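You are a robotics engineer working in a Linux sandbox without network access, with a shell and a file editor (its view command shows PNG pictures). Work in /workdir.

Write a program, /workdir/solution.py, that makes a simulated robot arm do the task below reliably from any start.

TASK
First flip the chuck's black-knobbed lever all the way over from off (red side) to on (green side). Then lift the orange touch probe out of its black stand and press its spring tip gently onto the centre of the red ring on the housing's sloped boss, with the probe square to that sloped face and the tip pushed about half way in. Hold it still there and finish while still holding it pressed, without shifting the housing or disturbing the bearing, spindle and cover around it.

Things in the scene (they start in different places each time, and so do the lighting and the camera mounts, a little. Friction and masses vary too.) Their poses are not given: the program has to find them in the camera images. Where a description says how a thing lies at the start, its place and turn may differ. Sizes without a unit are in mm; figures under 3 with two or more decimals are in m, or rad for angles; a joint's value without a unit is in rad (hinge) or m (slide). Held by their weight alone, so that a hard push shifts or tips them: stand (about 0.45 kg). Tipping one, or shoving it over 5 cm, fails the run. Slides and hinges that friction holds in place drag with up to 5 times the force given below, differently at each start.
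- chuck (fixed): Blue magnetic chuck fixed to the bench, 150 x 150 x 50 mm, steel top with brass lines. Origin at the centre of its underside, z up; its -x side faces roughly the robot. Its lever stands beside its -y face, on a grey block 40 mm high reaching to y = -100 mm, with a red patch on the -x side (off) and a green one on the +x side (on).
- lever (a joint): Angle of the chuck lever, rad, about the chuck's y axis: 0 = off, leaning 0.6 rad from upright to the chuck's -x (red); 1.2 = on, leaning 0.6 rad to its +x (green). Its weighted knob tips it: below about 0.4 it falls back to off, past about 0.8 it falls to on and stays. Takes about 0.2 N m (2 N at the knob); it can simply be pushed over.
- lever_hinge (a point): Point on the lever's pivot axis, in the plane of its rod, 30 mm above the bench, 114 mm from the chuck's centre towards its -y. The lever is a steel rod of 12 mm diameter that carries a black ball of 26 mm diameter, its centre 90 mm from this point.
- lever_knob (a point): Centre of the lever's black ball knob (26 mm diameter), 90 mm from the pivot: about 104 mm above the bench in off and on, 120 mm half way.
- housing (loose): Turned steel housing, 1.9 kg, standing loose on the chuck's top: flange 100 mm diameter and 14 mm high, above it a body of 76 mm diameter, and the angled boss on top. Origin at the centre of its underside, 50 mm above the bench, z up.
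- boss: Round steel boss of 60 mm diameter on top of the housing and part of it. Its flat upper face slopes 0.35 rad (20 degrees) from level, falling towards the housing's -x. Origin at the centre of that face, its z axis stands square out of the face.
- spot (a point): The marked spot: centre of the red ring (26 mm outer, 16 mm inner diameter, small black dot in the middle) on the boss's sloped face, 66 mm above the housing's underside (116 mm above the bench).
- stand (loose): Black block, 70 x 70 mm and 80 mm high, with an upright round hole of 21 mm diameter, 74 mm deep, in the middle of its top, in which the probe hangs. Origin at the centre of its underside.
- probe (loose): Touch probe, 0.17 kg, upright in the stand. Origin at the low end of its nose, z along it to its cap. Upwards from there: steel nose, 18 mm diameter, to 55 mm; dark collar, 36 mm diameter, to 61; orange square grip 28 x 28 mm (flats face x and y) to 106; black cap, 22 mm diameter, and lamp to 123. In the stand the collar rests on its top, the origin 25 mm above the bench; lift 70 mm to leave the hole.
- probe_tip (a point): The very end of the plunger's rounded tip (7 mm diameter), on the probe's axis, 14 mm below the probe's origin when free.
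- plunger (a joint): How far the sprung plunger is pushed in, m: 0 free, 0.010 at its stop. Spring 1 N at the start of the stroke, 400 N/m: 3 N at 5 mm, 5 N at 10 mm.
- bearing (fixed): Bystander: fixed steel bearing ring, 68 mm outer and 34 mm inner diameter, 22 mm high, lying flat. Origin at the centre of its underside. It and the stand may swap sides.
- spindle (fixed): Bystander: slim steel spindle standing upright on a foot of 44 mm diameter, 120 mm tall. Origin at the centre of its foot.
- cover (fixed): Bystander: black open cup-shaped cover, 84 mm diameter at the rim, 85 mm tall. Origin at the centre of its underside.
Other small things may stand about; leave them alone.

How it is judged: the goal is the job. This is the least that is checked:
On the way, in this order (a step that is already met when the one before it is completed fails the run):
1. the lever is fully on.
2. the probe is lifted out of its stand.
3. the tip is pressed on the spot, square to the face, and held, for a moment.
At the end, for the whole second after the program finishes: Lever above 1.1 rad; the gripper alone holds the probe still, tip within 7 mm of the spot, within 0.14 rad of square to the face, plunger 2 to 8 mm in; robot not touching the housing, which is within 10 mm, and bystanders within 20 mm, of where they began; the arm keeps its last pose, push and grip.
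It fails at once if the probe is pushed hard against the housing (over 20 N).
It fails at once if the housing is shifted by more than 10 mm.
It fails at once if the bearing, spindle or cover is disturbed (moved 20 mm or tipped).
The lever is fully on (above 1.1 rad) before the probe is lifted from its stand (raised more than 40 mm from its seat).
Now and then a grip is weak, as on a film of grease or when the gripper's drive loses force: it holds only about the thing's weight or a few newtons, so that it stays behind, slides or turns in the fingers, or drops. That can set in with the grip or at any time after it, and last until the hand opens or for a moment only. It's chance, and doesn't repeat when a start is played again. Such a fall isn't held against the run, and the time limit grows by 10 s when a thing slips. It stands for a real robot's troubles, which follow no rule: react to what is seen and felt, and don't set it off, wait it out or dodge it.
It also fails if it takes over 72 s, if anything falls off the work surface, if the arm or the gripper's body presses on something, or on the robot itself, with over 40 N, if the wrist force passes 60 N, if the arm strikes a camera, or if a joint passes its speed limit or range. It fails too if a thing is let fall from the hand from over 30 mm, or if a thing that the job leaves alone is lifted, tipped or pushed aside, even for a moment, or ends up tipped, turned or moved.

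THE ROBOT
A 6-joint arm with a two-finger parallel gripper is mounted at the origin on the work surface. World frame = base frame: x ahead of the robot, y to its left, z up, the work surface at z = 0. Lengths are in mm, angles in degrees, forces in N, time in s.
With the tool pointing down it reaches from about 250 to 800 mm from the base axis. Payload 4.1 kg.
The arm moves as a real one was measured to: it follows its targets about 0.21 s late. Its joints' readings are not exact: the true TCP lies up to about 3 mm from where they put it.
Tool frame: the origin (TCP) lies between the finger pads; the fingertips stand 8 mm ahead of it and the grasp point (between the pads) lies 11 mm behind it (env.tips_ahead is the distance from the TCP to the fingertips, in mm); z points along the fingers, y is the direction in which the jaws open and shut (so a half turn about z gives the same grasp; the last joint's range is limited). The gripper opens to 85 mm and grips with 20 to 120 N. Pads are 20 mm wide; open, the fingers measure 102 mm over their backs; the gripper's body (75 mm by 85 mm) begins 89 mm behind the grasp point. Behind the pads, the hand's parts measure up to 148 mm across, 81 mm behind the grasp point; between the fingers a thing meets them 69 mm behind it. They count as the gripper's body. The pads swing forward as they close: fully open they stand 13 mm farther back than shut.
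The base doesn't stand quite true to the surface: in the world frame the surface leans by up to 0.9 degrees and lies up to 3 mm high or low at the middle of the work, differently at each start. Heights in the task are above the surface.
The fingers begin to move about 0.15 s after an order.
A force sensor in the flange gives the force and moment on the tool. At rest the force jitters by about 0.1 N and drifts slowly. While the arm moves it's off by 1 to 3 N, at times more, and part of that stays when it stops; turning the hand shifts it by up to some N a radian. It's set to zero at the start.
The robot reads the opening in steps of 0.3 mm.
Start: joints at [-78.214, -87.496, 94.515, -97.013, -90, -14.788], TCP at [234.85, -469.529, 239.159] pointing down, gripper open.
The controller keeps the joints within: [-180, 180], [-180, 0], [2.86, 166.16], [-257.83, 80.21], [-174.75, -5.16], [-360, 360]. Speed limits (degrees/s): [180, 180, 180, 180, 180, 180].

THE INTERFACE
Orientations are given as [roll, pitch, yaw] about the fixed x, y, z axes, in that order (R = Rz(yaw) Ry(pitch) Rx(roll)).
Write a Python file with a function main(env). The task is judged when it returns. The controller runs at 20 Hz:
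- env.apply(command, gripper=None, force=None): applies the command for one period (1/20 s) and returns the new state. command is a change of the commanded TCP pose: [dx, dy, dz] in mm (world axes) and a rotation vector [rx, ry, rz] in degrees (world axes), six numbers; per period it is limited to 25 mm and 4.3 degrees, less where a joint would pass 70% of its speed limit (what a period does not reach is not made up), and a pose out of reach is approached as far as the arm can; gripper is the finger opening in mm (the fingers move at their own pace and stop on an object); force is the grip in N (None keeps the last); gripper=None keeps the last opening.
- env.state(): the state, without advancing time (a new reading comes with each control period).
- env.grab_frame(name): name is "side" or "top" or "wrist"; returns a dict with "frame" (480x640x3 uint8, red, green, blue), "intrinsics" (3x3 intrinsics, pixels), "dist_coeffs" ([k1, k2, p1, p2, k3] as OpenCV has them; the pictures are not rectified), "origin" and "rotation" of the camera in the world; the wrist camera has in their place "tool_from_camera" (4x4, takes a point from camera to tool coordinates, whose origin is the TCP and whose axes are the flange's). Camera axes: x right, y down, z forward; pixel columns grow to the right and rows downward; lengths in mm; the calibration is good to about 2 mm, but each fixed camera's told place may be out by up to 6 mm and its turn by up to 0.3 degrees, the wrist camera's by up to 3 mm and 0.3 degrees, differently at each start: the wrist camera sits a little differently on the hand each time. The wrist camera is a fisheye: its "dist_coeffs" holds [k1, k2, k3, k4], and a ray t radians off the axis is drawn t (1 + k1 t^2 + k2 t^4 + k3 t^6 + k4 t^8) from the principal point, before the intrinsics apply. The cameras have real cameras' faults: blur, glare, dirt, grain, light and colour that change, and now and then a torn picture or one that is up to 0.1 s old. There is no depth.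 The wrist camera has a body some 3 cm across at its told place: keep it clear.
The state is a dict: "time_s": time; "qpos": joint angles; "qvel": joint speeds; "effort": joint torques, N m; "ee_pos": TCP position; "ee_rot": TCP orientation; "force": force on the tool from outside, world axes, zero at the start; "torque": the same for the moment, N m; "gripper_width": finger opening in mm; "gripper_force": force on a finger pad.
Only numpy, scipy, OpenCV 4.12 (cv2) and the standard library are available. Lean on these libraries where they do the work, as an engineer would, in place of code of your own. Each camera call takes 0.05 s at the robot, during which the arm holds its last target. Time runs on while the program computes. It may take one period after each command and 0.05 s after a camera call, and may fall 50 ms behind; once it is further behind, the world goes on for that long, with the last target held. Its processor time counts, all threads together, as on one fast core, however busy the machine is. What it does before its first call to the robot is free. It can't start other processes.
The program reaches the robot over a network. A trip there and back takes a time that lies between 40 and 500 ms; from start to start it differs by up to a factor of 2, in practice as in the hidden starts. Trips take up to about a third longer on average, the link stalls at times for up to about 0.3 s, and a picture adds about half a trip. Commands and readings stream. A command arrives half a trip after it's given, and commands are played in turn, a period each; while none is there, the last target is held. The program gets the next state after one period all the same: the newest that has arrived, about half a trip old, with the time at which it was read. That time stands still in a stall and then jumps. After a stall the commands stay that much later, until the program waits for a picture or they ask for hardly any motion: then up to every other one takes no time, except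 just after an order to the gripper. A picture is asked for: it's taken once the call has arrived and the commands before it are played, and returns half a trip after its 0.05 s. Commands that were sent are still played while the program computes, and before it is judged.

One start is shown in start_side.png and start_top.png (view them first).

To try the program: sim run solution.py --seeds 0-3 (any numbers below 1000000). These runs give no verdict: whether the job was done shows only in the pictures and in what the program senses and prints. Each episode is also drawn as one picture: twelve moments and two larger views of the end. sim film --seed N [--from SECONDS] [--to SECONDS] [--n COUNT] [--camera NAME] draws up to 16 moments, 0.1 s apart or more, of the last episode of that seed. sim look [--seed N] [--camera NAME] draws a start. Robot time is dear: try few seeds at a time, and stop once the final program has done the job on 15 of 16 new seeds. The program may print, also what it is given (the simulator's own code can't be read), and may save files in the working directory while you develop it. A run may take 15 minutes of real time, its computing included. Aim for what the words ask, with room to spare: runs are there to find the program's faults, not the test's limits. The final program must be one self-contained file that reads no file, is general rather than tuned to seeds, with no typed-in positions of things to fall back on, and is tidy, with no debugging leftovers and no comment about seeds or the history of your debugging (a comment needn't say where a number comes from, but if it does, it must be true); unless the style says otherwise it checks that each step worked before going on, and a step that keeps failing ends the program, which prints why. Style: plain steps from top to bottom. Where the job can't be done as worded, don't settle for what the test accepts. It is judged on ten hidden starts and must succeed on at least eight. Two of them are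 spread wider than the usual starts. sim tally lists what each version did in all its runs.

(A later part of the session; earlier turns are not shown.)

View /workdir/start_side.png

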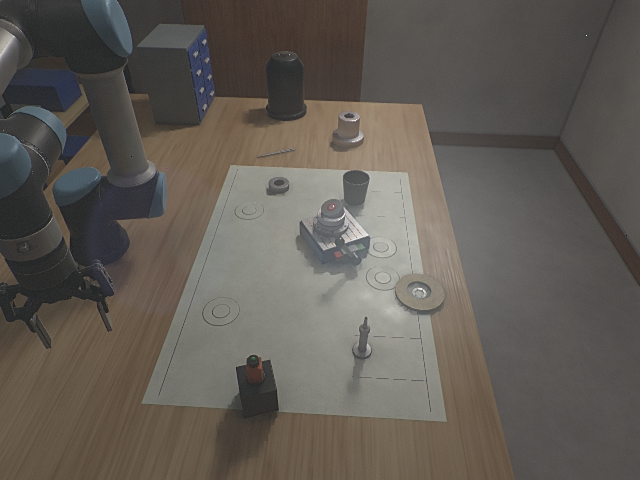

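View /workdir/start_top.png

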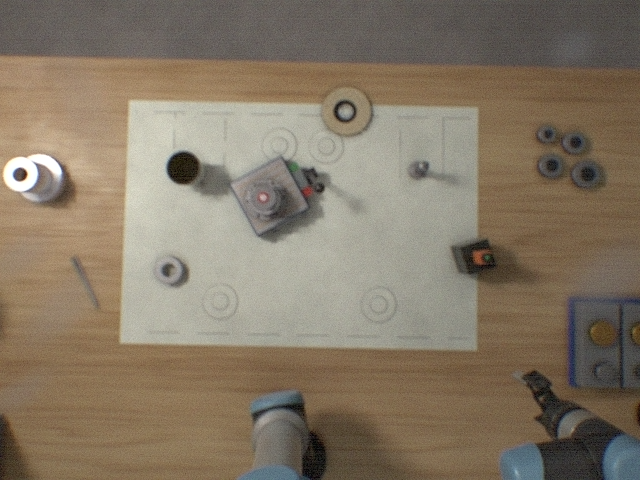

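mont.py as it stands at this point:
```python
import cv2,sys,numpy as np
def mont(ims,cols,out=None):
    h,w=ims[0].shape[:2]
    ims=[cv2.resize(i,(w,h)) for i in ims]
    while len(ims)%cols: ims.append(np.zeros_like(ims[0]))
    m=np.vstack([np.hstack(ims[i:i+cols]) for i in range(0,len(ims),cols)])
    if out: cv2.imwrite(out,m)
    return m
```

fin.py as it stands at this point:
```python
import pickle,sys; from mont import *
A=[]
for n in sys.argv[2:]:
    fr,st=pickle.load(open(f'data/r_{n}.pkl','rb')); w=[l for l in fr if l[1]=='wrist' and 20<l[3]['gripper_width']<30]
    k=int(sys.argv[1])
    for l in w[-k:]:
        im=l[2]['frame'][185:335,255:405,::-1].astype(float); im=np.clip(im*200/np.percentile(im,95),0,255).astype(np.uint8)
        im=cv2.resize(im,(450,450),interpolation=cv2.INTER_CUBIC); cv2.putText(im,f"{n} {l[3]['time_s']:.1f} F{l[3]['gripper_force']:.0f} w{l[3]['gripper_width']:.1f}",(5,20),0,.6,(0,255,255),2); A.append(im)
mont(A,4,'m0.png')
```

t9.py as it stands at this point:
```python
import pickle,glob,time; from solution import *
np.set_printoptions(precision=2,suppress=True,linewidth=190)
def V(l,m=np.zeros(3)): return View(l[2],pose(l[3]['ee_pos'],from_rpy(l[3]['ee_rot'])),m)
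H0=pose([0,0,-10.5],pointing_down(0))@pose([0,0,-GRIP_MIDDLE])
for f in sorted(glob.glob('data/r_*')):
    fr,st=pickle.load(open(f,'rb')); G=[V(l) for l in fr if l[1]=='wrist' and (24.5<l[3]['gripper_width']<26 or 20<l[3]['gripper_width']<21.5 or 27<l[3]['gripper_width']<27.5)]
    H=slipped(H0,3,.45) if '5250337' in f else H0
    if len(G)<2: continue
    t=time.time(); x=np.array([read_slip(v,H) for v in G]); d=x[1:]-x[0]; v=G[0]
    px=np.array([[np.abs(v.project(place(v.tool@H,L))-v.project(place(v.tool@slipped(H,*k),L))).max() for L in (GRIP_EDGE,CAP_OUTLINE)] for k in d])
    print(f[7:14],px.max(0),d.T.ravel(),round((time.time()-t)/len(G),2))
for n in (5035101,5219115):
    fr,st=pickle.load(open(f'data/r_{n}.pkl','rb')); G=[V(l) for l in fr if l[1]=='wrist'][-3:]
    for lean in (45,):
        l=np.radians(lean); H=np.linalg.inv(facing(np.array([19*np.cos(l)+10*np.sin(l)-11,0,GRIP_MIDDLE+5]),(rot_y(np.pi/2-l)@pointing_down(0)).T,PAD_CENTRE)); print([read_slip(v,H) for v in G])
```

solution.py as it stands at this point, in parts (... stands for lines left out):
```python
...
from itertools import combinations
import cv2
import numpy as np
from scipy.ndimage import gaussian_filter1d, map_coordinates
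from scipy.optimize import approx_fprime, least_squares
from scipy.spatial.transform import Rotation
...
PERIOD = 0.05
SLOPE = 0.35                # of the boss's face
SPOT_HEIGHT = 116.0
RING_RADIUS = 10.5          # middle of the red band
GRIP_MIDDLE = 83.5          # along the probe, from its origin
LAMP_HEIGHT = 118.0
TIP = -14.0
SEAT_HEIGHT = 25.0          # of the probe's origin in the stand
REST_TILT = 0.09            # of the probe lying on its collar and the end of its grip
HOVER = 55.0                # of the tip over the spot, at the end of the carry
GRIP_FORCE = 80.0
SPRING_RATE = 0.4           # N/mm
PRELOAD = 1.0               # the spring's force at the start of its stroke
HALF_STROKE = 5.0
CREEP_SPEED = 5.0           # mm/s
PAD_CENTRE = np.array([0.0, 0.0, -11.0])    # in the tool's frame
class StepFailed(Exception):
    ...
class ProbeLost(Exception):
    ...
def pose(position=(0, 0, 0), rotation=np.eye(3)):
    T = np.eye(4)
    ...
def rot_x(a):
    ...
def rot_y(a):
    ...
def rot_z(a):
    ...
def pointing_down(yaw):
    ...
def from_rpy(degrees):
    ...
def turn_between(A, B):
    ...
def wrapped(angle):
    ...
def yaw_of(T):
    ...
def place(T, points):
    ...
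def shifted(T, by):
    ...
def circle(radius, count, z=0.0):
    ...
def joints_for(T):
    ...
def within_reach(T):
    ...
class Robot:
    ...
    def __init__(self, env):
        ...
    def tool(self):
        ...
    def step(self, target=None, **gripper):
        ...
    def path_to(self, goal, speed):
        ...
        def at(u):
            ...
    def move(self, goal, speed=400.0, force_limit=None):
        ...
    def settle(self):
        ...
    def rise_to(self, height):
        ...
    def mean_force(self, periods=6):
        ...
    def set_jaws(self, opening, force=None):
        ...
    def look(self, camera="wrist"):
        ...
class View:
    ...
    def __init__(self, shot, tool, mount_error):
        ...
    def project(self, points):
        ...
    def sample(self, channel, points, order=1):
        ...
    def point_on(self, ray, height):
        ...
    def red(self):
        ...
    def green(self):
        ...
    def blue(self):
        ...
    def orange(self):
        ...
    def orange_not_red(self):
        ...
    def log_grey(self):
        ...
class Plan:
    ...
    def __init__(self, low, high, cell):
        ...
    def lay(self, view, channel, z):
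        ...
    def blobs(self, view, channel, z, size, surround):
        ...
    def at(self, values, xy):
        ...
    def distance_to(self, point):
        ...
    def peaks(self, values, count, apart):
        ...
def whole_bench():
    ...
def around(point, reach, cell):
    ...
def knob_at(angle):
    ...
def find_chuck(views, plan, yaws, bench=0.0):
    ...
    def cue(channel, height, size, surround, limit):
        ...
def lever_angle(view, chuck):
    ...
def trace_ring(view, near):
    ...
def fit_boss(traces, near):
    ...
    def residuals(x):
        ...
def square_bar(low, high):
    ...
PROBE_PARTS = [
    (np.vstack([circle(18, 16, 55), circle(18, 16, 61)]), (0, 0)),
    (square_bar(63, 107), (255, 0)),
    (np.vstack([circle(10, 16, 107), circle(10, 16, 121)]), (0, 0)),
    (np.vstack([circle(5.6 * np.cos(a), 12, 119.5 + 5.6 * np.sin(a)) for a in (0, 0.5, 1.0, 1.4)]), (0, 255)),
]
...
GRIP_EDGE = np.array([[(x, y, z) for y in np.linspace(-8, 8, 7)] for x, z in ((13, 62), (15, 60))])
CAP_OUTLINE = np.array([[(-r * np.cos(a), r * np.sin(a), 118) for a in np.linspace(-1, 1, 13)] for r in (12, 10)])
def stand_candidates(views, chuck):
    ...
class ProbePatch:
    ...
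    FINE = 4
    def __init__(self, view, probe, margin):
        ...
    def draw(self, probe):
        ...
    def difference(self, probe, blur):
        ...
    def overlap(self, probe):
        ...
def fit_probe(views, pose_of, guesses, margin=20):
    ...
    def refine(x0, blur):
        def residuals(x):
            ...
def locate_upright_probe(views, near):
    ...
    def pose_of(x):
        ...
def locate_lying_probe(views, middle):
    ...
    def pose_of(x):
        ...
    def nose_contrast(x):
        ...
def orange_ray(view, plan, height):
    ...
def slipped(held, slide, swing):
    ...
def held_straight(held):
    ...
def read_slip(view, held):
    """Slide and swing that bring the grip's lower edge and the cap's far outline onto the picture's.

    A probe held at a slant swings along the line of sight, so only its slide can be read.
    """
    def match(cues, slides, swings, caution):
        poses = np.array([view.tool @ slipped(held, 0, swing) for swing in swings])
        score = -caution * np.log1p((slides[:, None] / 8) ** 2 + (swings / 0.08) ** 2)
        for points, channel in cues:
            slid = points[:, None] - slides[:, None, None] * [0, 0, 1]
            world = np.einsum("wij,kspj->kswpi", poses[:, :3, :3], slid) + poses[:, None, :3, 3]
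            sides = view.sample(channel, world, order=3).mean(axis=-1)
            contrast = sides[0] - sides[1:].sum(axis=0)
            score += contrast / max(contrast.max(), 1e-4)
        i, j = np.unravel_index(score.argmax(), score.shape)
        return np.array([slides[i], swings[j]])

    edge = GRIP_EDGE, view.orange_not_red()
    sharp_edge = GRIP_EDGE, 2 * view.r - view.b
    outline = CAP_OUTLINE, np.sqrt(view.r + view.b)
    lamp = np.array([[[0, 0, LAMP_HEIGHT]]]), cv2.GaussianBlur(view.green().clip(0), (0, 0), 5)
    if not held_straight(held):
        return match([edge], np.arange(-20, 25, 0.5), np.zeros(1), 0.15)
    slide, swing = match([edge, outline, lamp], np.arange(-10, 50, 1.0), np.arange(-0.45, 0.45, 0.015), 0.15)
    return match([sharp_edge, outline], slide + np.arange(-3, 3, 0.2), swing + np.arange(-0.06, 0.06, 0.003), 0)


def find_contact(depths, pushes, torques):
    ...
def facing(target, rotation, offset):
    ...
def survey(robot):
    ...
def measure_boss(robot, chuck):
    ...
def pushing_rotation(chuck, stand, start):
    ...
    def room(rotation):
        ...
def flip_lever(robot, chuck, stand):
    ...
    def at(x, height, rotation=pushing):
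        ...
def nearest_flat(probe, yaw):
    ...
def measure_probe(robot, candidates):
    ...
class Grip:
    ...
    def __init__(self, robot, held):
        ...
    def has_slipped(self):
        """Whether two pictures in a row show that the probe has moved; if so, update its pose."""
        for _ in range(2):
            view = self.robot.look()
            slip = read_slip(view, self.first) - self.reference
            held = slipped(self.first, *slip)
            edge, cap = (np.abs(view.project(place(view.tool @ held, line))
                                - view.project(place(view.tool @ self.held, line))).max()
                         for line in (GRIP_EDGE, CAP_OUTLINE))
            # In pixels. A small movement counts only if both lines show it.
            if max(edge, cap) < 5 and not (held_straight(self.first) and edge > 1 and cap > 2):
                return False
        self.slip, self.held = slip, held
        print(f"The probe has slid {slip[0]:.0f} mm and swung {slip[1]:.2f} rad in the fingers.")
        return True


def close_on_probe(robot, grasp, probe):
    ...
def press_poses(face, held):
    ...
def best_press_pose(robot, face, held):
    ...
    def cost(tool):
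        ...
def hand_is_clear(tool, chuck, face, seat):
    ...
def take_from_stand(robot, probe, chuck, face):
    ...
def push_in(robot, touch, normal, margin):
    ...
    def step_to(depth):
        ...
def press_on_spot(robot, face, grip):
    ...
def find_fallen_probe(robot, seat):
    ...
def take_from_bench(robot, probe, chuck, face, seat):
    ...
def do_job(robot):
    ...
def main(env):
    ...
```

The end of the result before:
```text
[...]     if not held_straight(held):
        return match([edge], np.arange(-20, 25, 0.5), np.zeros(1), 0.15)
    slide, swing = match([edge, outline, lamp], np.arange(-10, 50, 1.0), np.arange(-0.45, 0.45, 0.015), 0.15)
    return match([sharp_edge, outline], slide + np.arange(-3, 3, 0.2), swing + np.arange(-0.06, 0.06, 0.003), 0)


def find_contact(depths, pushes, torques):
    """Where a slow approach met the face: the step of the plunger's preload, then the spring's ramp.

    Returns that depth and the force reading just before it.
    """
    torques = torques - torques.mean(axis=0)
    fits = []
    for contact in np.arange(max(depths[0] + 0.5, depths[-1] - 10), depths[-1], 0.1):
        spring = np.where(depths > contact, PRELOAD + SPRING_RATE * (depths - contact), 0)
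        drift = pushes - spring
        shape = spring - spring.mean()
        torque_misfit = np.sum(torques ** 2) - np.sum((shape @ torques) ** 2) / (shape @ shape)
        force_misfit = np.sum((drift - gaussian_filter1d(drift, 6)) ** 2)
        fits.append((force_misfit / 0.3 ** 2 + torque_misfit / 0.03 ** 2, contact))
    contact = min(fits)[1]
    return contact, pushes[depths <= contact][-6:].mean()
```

```bash
cd /workdir; sim run solution.py --seeds 2000-2007
```

```text
seed 2000: ran (37.08 s, 0.53 s of it while the program computed)
  peaks (forces smoothed over 0.04 s; joint_speed as a share of its limit): {'wrist_N': 8.14, 'joint_speed': 0.39}
  printed:
    The spot is at [665.2 125.9 114.6], the housing turned by 0.34 rad.
    The lever is seen at 1.15 rad.
    The probe stands at [ 424.7 -435.4   33. ].
    The tip touched -1.7 mm from the expected depth and pushes with 3.3 N.
    Done: the lever is on and the probe is held pressed on the spot.
seed 2001: ran (35.4 s, 0.56 s of it while the program computed)
  peaks (forces smoothed over 0.04 s; joint_speed as a share of its limit): {'wrist_N': 11.04, 'joint_speed': 0.48}
  printed:
    The spot is at [584.7   2.7 112.3], the housing turned by 0.46 rad.
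    The lever is seen at 1.20 rad.
    The probe stands at [ 545.2 -253.6   25.1].
    The tip touched -0.7 mm from the expected depth and pushes with 2.4 N.
    Done: the lever is on and the probe is held pressed on the spot.
seed 2002: ran (36.18 s, 0.59 s of it while the program computed)
  peaks (forces smoothed over 0.04 s; joint_speed as a share of its limit): {'wrist_N': 6.59, 'joint_speed': 0.44}
  printed:
    The spot is at [593.2  44.7 115.6], the housing turned by -0.45 rad.
    The lever is seen at 1.21 rad.
    The probe stands at [ 572.  -420.2   26. ].
    The tip touched -0.8 mm from the expected depth and pushes with 3.1 N.
    Done: the lever is on and the probe is held pressed on the spot.
seed 2003: ran (37.11 s, 0.57 s of it while the program computed)
  peaks (forces smoothed over 0.04 s; joint_speed as a share of its limit): {'wrist_N': 6.8, 'joint_speed': 0.39}
  printed:
    The spot is at [660.8 -46.7 112.4], the housing turned by -0.23 rad.
    The lever is seen at 1.18 rad.
    The probe stands at [ 509.6 -379.2   21.2].
    The tip touched +1.1 mm from the expected depth and pushes with 2.9 N.
    Done: the lever is on and the probe is held pressed on the spot.
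seed 2004: ran (37.16 s, 0.61 s of it while the program computed)
  peaks (forces smoothed over 0.04 s; joint_speed as a share of its limit): {'wrist_N': 9.3, 'joint_speed': 0.42}
  printed:
    The spot is at [669.4 -87.3 115.1], the housing turned by -0.21 rad.
    The lever is seen at 1.18 rad.
    The probe stands at [396.7 264.4  26.8].
    The probe has slid -0 mm and swung 0.05 rad in the fingers.
    The tip touched -0.6 mm from the expected depth and pushes with 3.7 N.
    Done: the lever is on and the probe is held pressed on the spot.
seed 2005: ran (34.2 s, 0.65 s of it while the program computed)
  peaks (forces smoothed over 0.04 s; joint_speed as a share of its limit): {'wrist_N': 6.47, 'joint_speed': 0.52}
  printed:
    The spot is at [533.5  15.1 113.4], the housing turned by 0.20 rad.
    The lever is seen at 1.19 rad.
    The probe stands at [ 543.1 -248.5   20.2].
    The tip touched -1.0 mm from the expected depth and pushes with 2.8 N.
    Done: the lever is on and the probe is held pressed on the spot.
seed 2006: ran (35.59 s, 0.52 s of it while the program computed)
  peaks (forces smoothed over 0.04 s; joint_speed as a share of its limit): {'wrist_N': 8.53, 'joint_speed': 0.39}
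  printed:
    The spot is at [569.2 137.  112.2], the housing turned by 0.28 rad.
    The lever is seen at 1.24 rad.
    The probe stands at [610.9 323.4  20.9].
    The tip touched -0.2 mm from the expected depth and pushes with 3.4 N.
    Done: the lever is on and the probe is held pressed on the spot.
seed 2007: ran (36.31 s, 0.57 s of it while the program computed)
  peaks (forces smoothed over 0.04 s; joint_speed as a share of its limit): {'wrist_N': 7.7, 'joint_speed': 0.39}
  printed:
    The spot is at [547.5 124.5 116.2], the housing turned by -0.12 rad.
    The lever is seen at 1.14 rad.
    The probe stands at [553.8 453.   26.5].
    The tip touched +1.3 mm from the expected depth and pushes with 3.3 N.
    Done: the lever is on and the probe is held pressed on the spot.
seed 2000 drawn, picture: /workdir/pics/film_36_2000.png
seed 2001 drawn, picture: /workdir/pics/film_36_2001.png
seed 2002 drawn, picture: /workdir/pics/film_36_2002.png
seed 2003 drawn, picture: /workdir/pics/film_36_2003.png
seed 2004 drawn, picture: /workdir/pics/film_36_2004.png
seed 2005 drawn, picture: /workdir/pics/film_36_2005.png
seed 2006 drawn, picture: /workdir/pics/film_36_2006.png
seed 2007 drawn, picture: /workdir/pics/film_36_2007.png
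8 run
```

```bash
cd /workdir; cat > ends.py <<'E'
import sys,glob; from mont import *
A=[]
for s in sys.argv[1:]:
    f=sorted(glob.glob(f'pics/film_*_{s}.png'),key=lambda f:int(f.split('_')[1]))[-1]; im=cv2.imread(f)[855:955,258:358].astype(float)
    im=cv2.resize(np.clip(im*210/np.percentile(im,97),0,255).astype(np.uint8),(480,480),interpolation=cv2.INTER_CUBIC); cv2.putText(im,s,(5,25),0,.8,(0,255,255),2); A.append(im)
mont(A,4,'m0.png')
E
python3 ends.py $(seq 2000 2007)
cat solution.py harness.py > dev.py; sim run dev.py --seeds 2004
```

View /workdir/m0.png

```text
seed 2004: ran (35.68 s, 0.55 s of it while the program computed)
  peaks (forces smoothed over 0.04 s; joint_speed as a share of its limit): {'wrist_N': 8.49, 'joint_speed': 0.41}
  printed:
    The spot is at [669.4 -87.3 115.1], the housing turned by -0.21 rad.
    The lever is seen at 1.18 rad.
    The probe stands at [396.7 264.4  25.9].
    The tip touched -3.1 mm from the expected depth and pushes with 3.0 N.
    Done: the lever is on and the probe is held pressed on the spot.
    data/r_5372893.pkl
seed 2004 drawn, picture: /workdir/pics/film_37_2004.png
1 run
```

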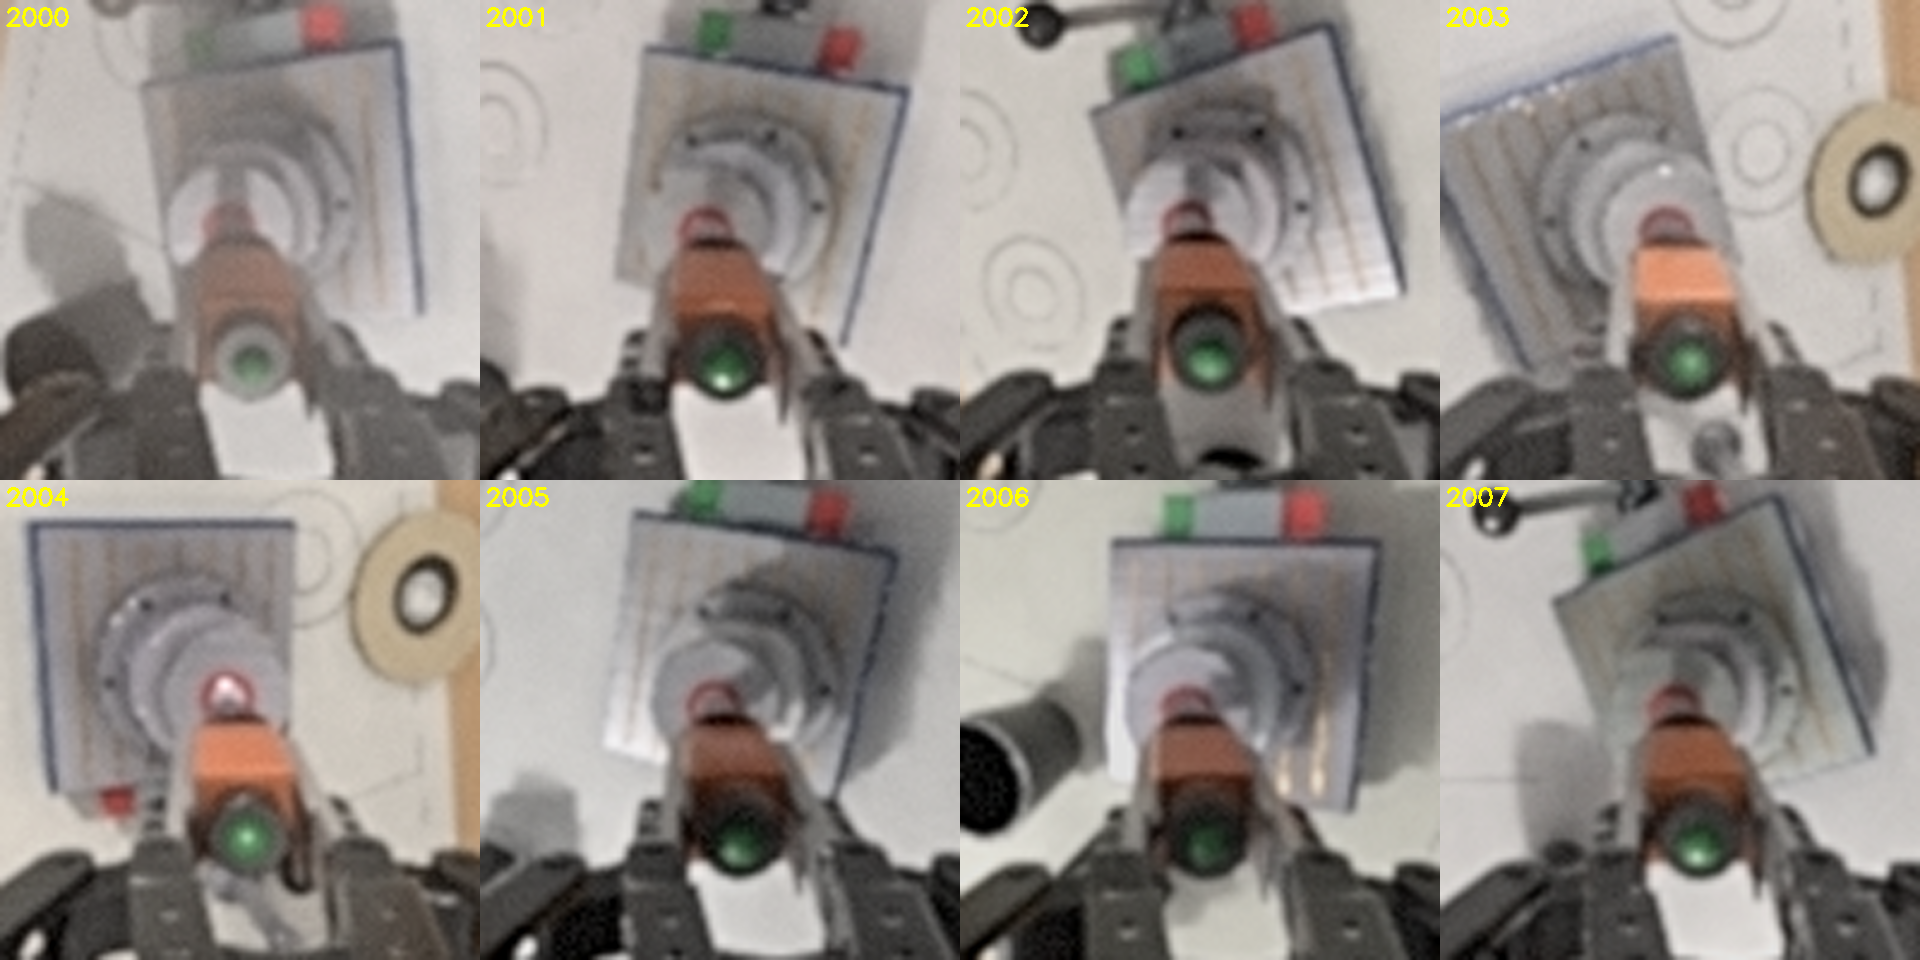

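```bash
cd /workdir; python3 fin.py 4 5372893; OMP_NUM_THREADS=1 python3 t9.py | grep 5372893
```

View /workdir/m0.png

```text
5372893 [2.34 1.76] [0.8  3.4  3.2  0.02 0.04 0.03] 0.04
```

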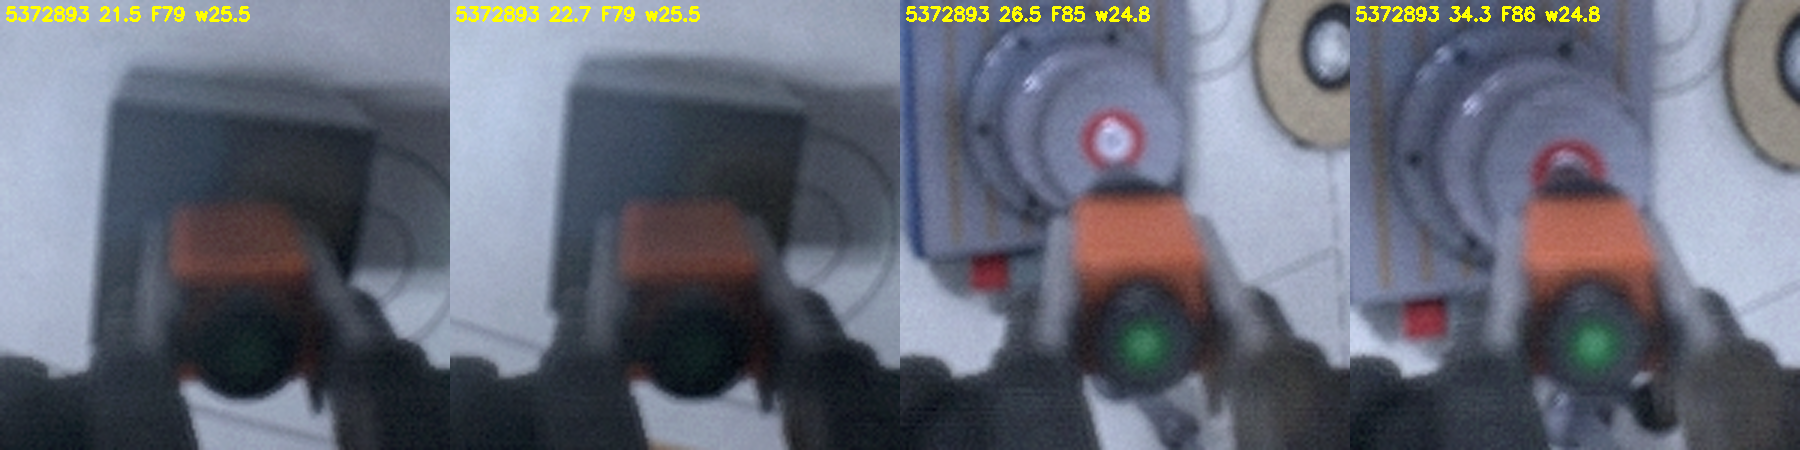

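```bash
cd /workdir; cat > t10.py <<'E'
import pickle,glob; from solution import *
np.set_printoptions(precision=2,suppress=True,linewidth=170)
def V(l,m=np.zeros(3)): return View(l[2],pose(l[3]['ee_pos'],from_rpy(l[3]['ee_rot'])),m)
H=pose([0,0,-10.5],pointing_down(0))@pose([0,0,-GRIP_MIDDLE]); D=[]
for f in sorted(glob.glob('data/r_*')):
    if '5250337' in f: continue
    fr,st=pickle.load(open(f,'rb')); G=[V(l) for l in fr if l[1]=='wrist' and 24.5<l[3]['gripper_width']<26]
    if '5369012' in f: G=G[2:]
    if len(G)>1: D.append((f[7:14],G,read_slip(G[0],H)))
d=np.arange(-4,4,.1)
def run(name,fn,L):
    out=[];fl=[]
    for n,G,x in D:
        r=[]
        for v in G:
            p=v.sample(fn(v),place(v.tool@slipped(H,*x),L[:,None]+d[:,None,None]*[1,0,0]),3).mean(-1); r.append(d[(p[0]-p[1]).argmax()])
        e=np.array(r[1:])-r[0]
        if n=='5372893': sl=e
        else: out+=list(e)
    print(name,np.mean(out).round(2),np.std(out).round(2),np.abs(out).max().round(2),'slid run',sl)
for name,fn in (('rrb',lambda s:2*s.r-s.b),('r',lambda s:s.r),('r2',lambda s:s.r**2.2),('rrb2',lambda s:2*s.r**2.2-s.b**2.2),('rb2',lambda s:s.r**2.2-s.b**2.2),('rg2',lambda s:s.r**2.2-s.g**2.2),('rb^2',lambda s:(s.r-s.b).clip(0)**2),('rrb^2',lambda s:(2*s.r-s.b).clip(0)**2)): run(name,fn,GRIP_EDGE)
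for name,fn in (('sqrt',lambda s:np.sqrt(s.r+s.b)),('lin',lambda s:s.r+s.b),('2',lambda s:(s.r+s.b)**2.2)): run('cap '+name,fn,CAP_OUTLINE)
E
OMP_NUM_THREADS=1 python3 t10.py
```

```text
rrb 0.13 0.35 0.7 slid run [0.6 1.8 1.4]
r -0.28 0.48 1.6 slid run [0.6 1.5 1.2]
r2 0.2 0.34 0.8 slid run [0.4 0.9 1. ]
rrb2 0.19 0.26 0.8 slid run [0.4 0.8 1. ]
rb2 0.22 0.25 0.9 slid run [0.4 0.8 0.9]
rg2 0.28 0.24 0.9 slid run [0.6 0.8 0.9]
rb^2 0.82 0.78 3.8 slid run [0.5 1.8 1.7]
rrb^2 0.38 0.3 0.9 slid run [0.4 1.2 1.2]
cap sqrt -0.1 0.33 1.0 slid run [0.  1.  1.1]
cap lin -0.05 0.24 0.7 slid run [0.  1.3 1.6]
cap 2 0.01 0.26 0.8 slid run [-0.1 -2.7  2.5]
```

```bash
cd /workdir; python3 - <<'E'
s=open('solution.py').read()
s=s.replace("GRIP_EDGE, 2 * view.r - view.b","GRIP_EDGE, view.r ** 2.2 - view.b ** 2.2      # in linear light, blur does not shift it")
s=s.replace("CAP_OUTLINE, np.sqrt(view.r + view.b)","CAP_OUTLINE, view.r + view.b")
s=s.replace('''            held = slipped(self.first, *slip)
            edge, cap = (np.abs(view.project(place(view.tool @ held, line))
                                - view.project(place(view.tool @ self.held, line))).max()
                         for line in (GRIP_EDGE, CAP_OUTLINE))
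''','''            before, now = (view.tool @ slipped(self.first, *amounts) for amounts in (self.slip, slip))
            edge, cap = (np.abs(view.project(place(now, line)) - view.project(place(before, line))).max()
                         for line in (GRIP_EDGE, CAP_OUTLINE))
''')
s=s.replace('''        self.slip, self.held = slip, held
        print(f"The probe has slid {slip[0]:.0f} mm and swung {slip[1]:.2f} rad in the fingers.")
''','''        slide, swing = self.slip = slip
        self.held = slipped(self.first, slide, swing - np.clip(swing, -SWING_NOISE, SWING_NOISE))
        print(f"The probe has slid {slide:.0f} mm and swung {swing:.2f} rad in the fingers.")
''')
s=s.replace("HOVER = ","SWING_NOISE = 0.02          # this much of a swing read from the pictures is not corrected for\nHOVER = ",1)
open('solution.py','w').write(s)
E
OMP_NUM_THREADS=1 python3 t9.py
```

```text
4875115 [10.35 20.09] [26.6  26.6   0.2   1.2   0.6   0.4   0.02  0.02 -0.01  0.01  0.02  0.  ] 0.05
4990329 [0.3  0.12] [0.2  0.4  0.4  0.   0.01 0.01] 0.05
5035101 [0.22 0.23] [0.4 0. ] 0.05
5050508 [0.15 0.35] [-0.2 -0.2 -0.4  0.   0.   0. ] 0.05
5066773 [0.37 0.13] [0.4  0.2  0.2  0.01 0.01 0.  ] 0.05
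5075745 [0.37 0.17] [-0.2   0.4   0.4   0.    0.01  0.01] 0.05
5086510 [12.05 26.09] [ 0.8  36.   36.   35.    0.02  0.    0.    0.01] 0.05
5097992 [0.45 1.02] [ 0.4  -0.2  -0.4   0.01  0.01  0.02] 0.05
5117578 [0.44 1.12] [-0.2  -0.   -0.2  -0.    0.02  0.02] 0.05
5152279 [0.25 1.09] [ 0.4  -0.8  -0.8   0.    0.    0.01] 0.05
5204194 [0.22 0.41] [ 0.2  -0.    0.2   0.2  -0.2  -0.2  -0.    0.   -0.01 -0.   -0.   -0.01 -0.01  0.01] 0.05
5219115 [0.37 0.13] [0.4  0.01] 0.05
5226741 [0.52 0.58] [0.6  0.6  0.8  0.01 0.   0.  ] 0.05
5250337 [0.89 1.31] [0.5 1.  0.5 0.  0.  0. ] 0.0
5267761 [0.65 0.4 ] [ 0.2  -1.   -0.6   0.   -0.01 -0.01] 0.05
5369012 [1.93 1.04] [2.6  0.2  1.8  2.2  2.   0.04 0.01 0.03 0.04 0.04] 0.05
5372893 [1.61 2.5 ] [0.6  2.8  3.4  0.01 0.01 0.01] 0.05
5380355 [0.75 0.8 ] [ 1.    0.4   0.8   0.02 -0.   -0.  ] 0.05
5448797 [0.45 0.2 ] [0.4  0.01] 0.05
5493270 [0.6  0.54] [0.6  1.   1.   0.01 0.01 0.01] 0.05
5500935 [0.75 0.33] [1.   0.02] 0.05
[array([-1.5,  0. ]), array([-2.5,  0. ]), array([-3.,  0.])]
[array([-4.,  0.]), array([-4.,  0.]), array([-4.5,  0. ])]
```

```bash
cd /workdir; sim run solution.py --seeds 3000-3007 | grep -v drawn; python3 ends.py $(seq 3000 3007)
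```

View /workdir/m0.png

```text
seed 3000: ran (36.46 s, 0.57 s of it while the program computed)
  peaks (forces smoothed over 0.04 s; joint_speed as a share of its limit): {'wrist_N': 8.32, 'joint_speed': 0.54}
  printed:
    The spot is at [560.2 -45.  112.9], the housing turned by 0.29 rad.
    The lever is seen at 1.18 rad.
    The probe stands at [ 450.3 -357.5   19.7].
    The tip touched +0.6 mm from the expected depth and pushes with 3.4 N.
    Done: the lever is on and the probe is held pressed on the spot.
seed 3001: ran (37.16 s, 0.57 s of it while the program computed)
  peaks (forces smoothed over 0.04 s; joint_speed as a share of its limit): {'wrist_N': 10.09, 'joint_speed': 0.39}
  printed:
    The spot is at [671.1 174.3 119.6], the housing turned by 0.05 rad.
    The lever is seen at 1.23 rad.
    The probe stands at [ 411.3 -234.7   26.9].
    The tip touched -2.9 mm from the expected depth and pushes with 2.6 N.
    Done: the lever is on and the probe is held pressed on the spot.
seed 3002: ran (24.92 s, 0.47 s of it while the program computed)
  peaks (forces smoothed over 0.04 s; joint_speed as a share of its limit): {'wrist_N': 6.67, 'joint_speed': 0.4}
  printed:
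    The spot is at [664.  -51.9 115.1], the housing turned by 0.17 rad.
    The lever is seen at 1.19 rad.
    Stopped: the probe is not to be seen in its stand.
seed 3003: ran (34.93 s, 0.49 s of it while the program computed)
  peaks (forces smoothed over 0.04 s; joint_speed as a share of its limit): {'wrist_N': 6.59, 'joint_speed': 0.39}
  printed:
    The spot is at [646.3  53.2 114.9], the housing turned by 0.28 rad.
    The lever is seen at 1.19 rad.
    The probe stands at [649.2 295.5  20.6].
    The tip touched +0.6 mm from the expected depth and pushes with 3.4 N.
    Done: the lever is on and the probe is held pressed on the spot.
seed 3004: ran (36.11 s, 0.42 s of it while the program computed)
  peaks (forces smoothed over 0.04 s; joint_speed as a share of its limit): {'wrist_N': 10.47, 'joint_speed': 0.43}
  printed:
    The spot is at [524.  171.8 116.1], the housing turned by -0.00 rad.
    The lever is seen at 1.18 rad.
    The probe stands at [395.9 310.   25.4].
    The tip touched -2.0 mm from the expected depth and pushes with 3.4 N.
    Done: the lever is on and the probe is held pressed on the spot.
seed 3005: ran (37.27 s, 0.63 s of it while the program computed)
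  peaks (forces smoothed over 0.04 s; joint_speed as a share of its limit): {'wrist_N': 9.68, 'joint_speed': 0.39}
  printed:
    The spot is at [647.7 -23.3 117.3], the housing turned by -0.50 rad.
    The lever is seen at 1.15 rad.
    The probe stands at [562.6 346.8  31.7].
    The tip touched -1.5 mm from the expected depth and pushes with 3.4 N.
    Done: the lever is on and the probe is held pressed on the spot.
seed 3006: ran (37.18 s, 0.55 s of it while the program computed)
  peaks (forces smoothed over 0.04 s; joint_speed as a share of its limit): {'wrist_N': 8.02, 'joint_speed': 0.39}
  printed:
    The spot is at [600.8  66.8 116.5], the housing turned by -0.13 rad.
    The lever is seen at 1.18 rad.
    The probe stands at [423.9 289.3  28.1].
    The tip touched -2.7 mm from the expected depth and pushes with 3.0 N.
    Done: the lever is on and the probe is held pressed on the spot.
seed 3007: ran (34.28 s, 0.59 s of it while the program computed)
  peaks (forces smoothed over 0.04 s; joint_speed as a share of its limit): {'wrist_N': 8.76, 'joint_speed': 0.39}
  printed:
    The spot is at [670.   30.6 114.2], the housing turned by -0.30 rad.
    The lever is seen at 1.20 rad.
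    The probe stands at [ 535.5 -344.3   28.2].
    The tip touched -1.3 mm from the expected depth and pushes with 2.5 N.
    Done: the lever is on and the probe is held pressed on the spot.
8 run
```

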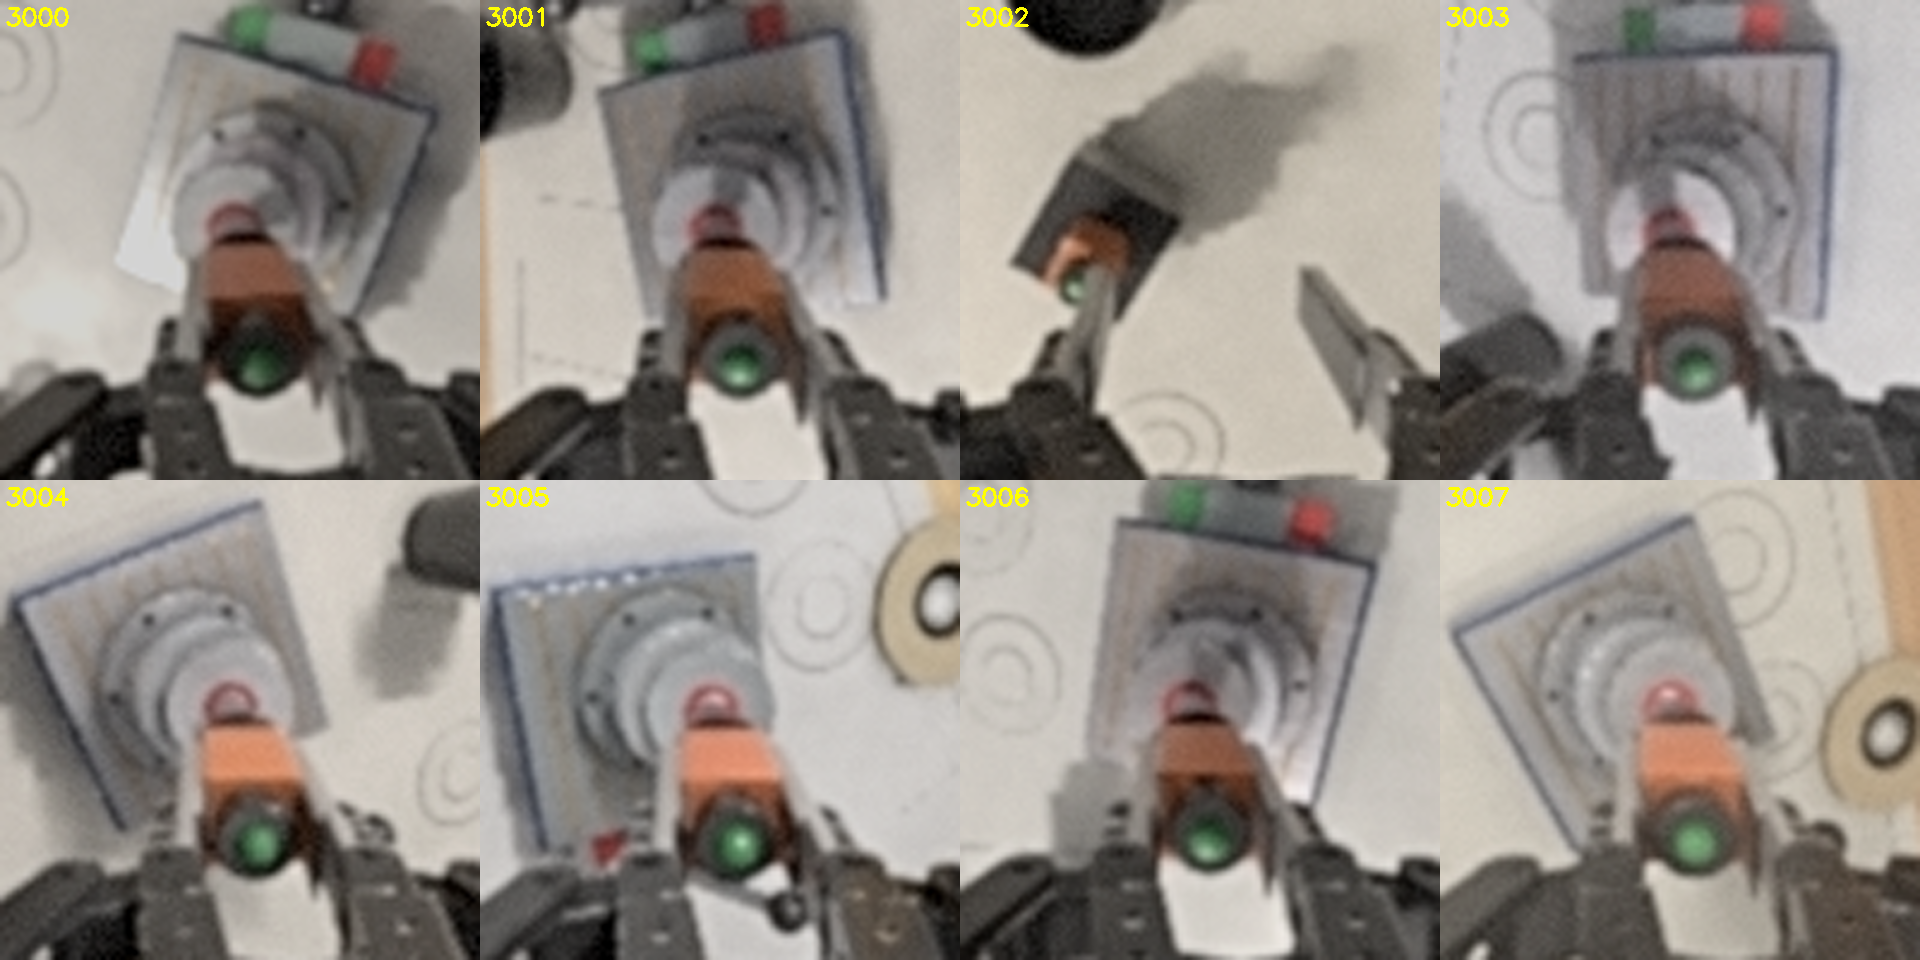

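```bash
cd /workdir; cat solution.py harness.py > dev.py; cat >> dev.py <<'E'
_l=locate_upright_probe
def locate_upright_probe(v,n):
    p,o=_l(v,n); print('up',len(v),n,p[:3,3],np.degrees(yaw_of(p)),o); return p,o
E
sim run dev.py --seeds 3002 | tee o.txt; python3 - <<'E'
import pickle,re; from mont import *
fr,st=pickle.load(open(re.search(r'data/r_\d+.pkl',open('o.txt').read())[0],'rb'))
mont([l[2]['frame'][...,::-1] for l in fr[:2]+fr[6:10]],3,'m0.png')
E
```

View /workdir/m0.png

```text
seed 3002: ran (24.84 s, 0.48 s of it while the program computed)
  peaks (forces smoothed over 0.04 s; joint_speed as a share of its limit): {'wrist_N': 6.67, 'joint_speed': 0.4}
  printed:
    The spot is at [663.9 -51.9 115.1], the housing turned by 0.16 rad.
    The lever is seen at 1.18 rad.
    up 1 [542. 264.  25.] [534.42 268.98  82.02] -22.602840039609266 0.4591342
    up 2 [534.42 268.98  25.  ] [550.32 268.06  28.02] 55.06579794997481 0.34664068
    up 1 [ 682. -240.   25.] [ 686.7  -253.92 -242.73] -19.16263618559991 3.7035138e-06
    up 1 [706. 244.  25.] [696.28 197.74 -18.5 ] -30.242646731458947 0.0
    Stopped: the probe is not to be seen in its stand.
    data/r_5192778.pkl
seed 3002 drawn, picture: /workdir/pics/film_46_3002.png
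1 run
```

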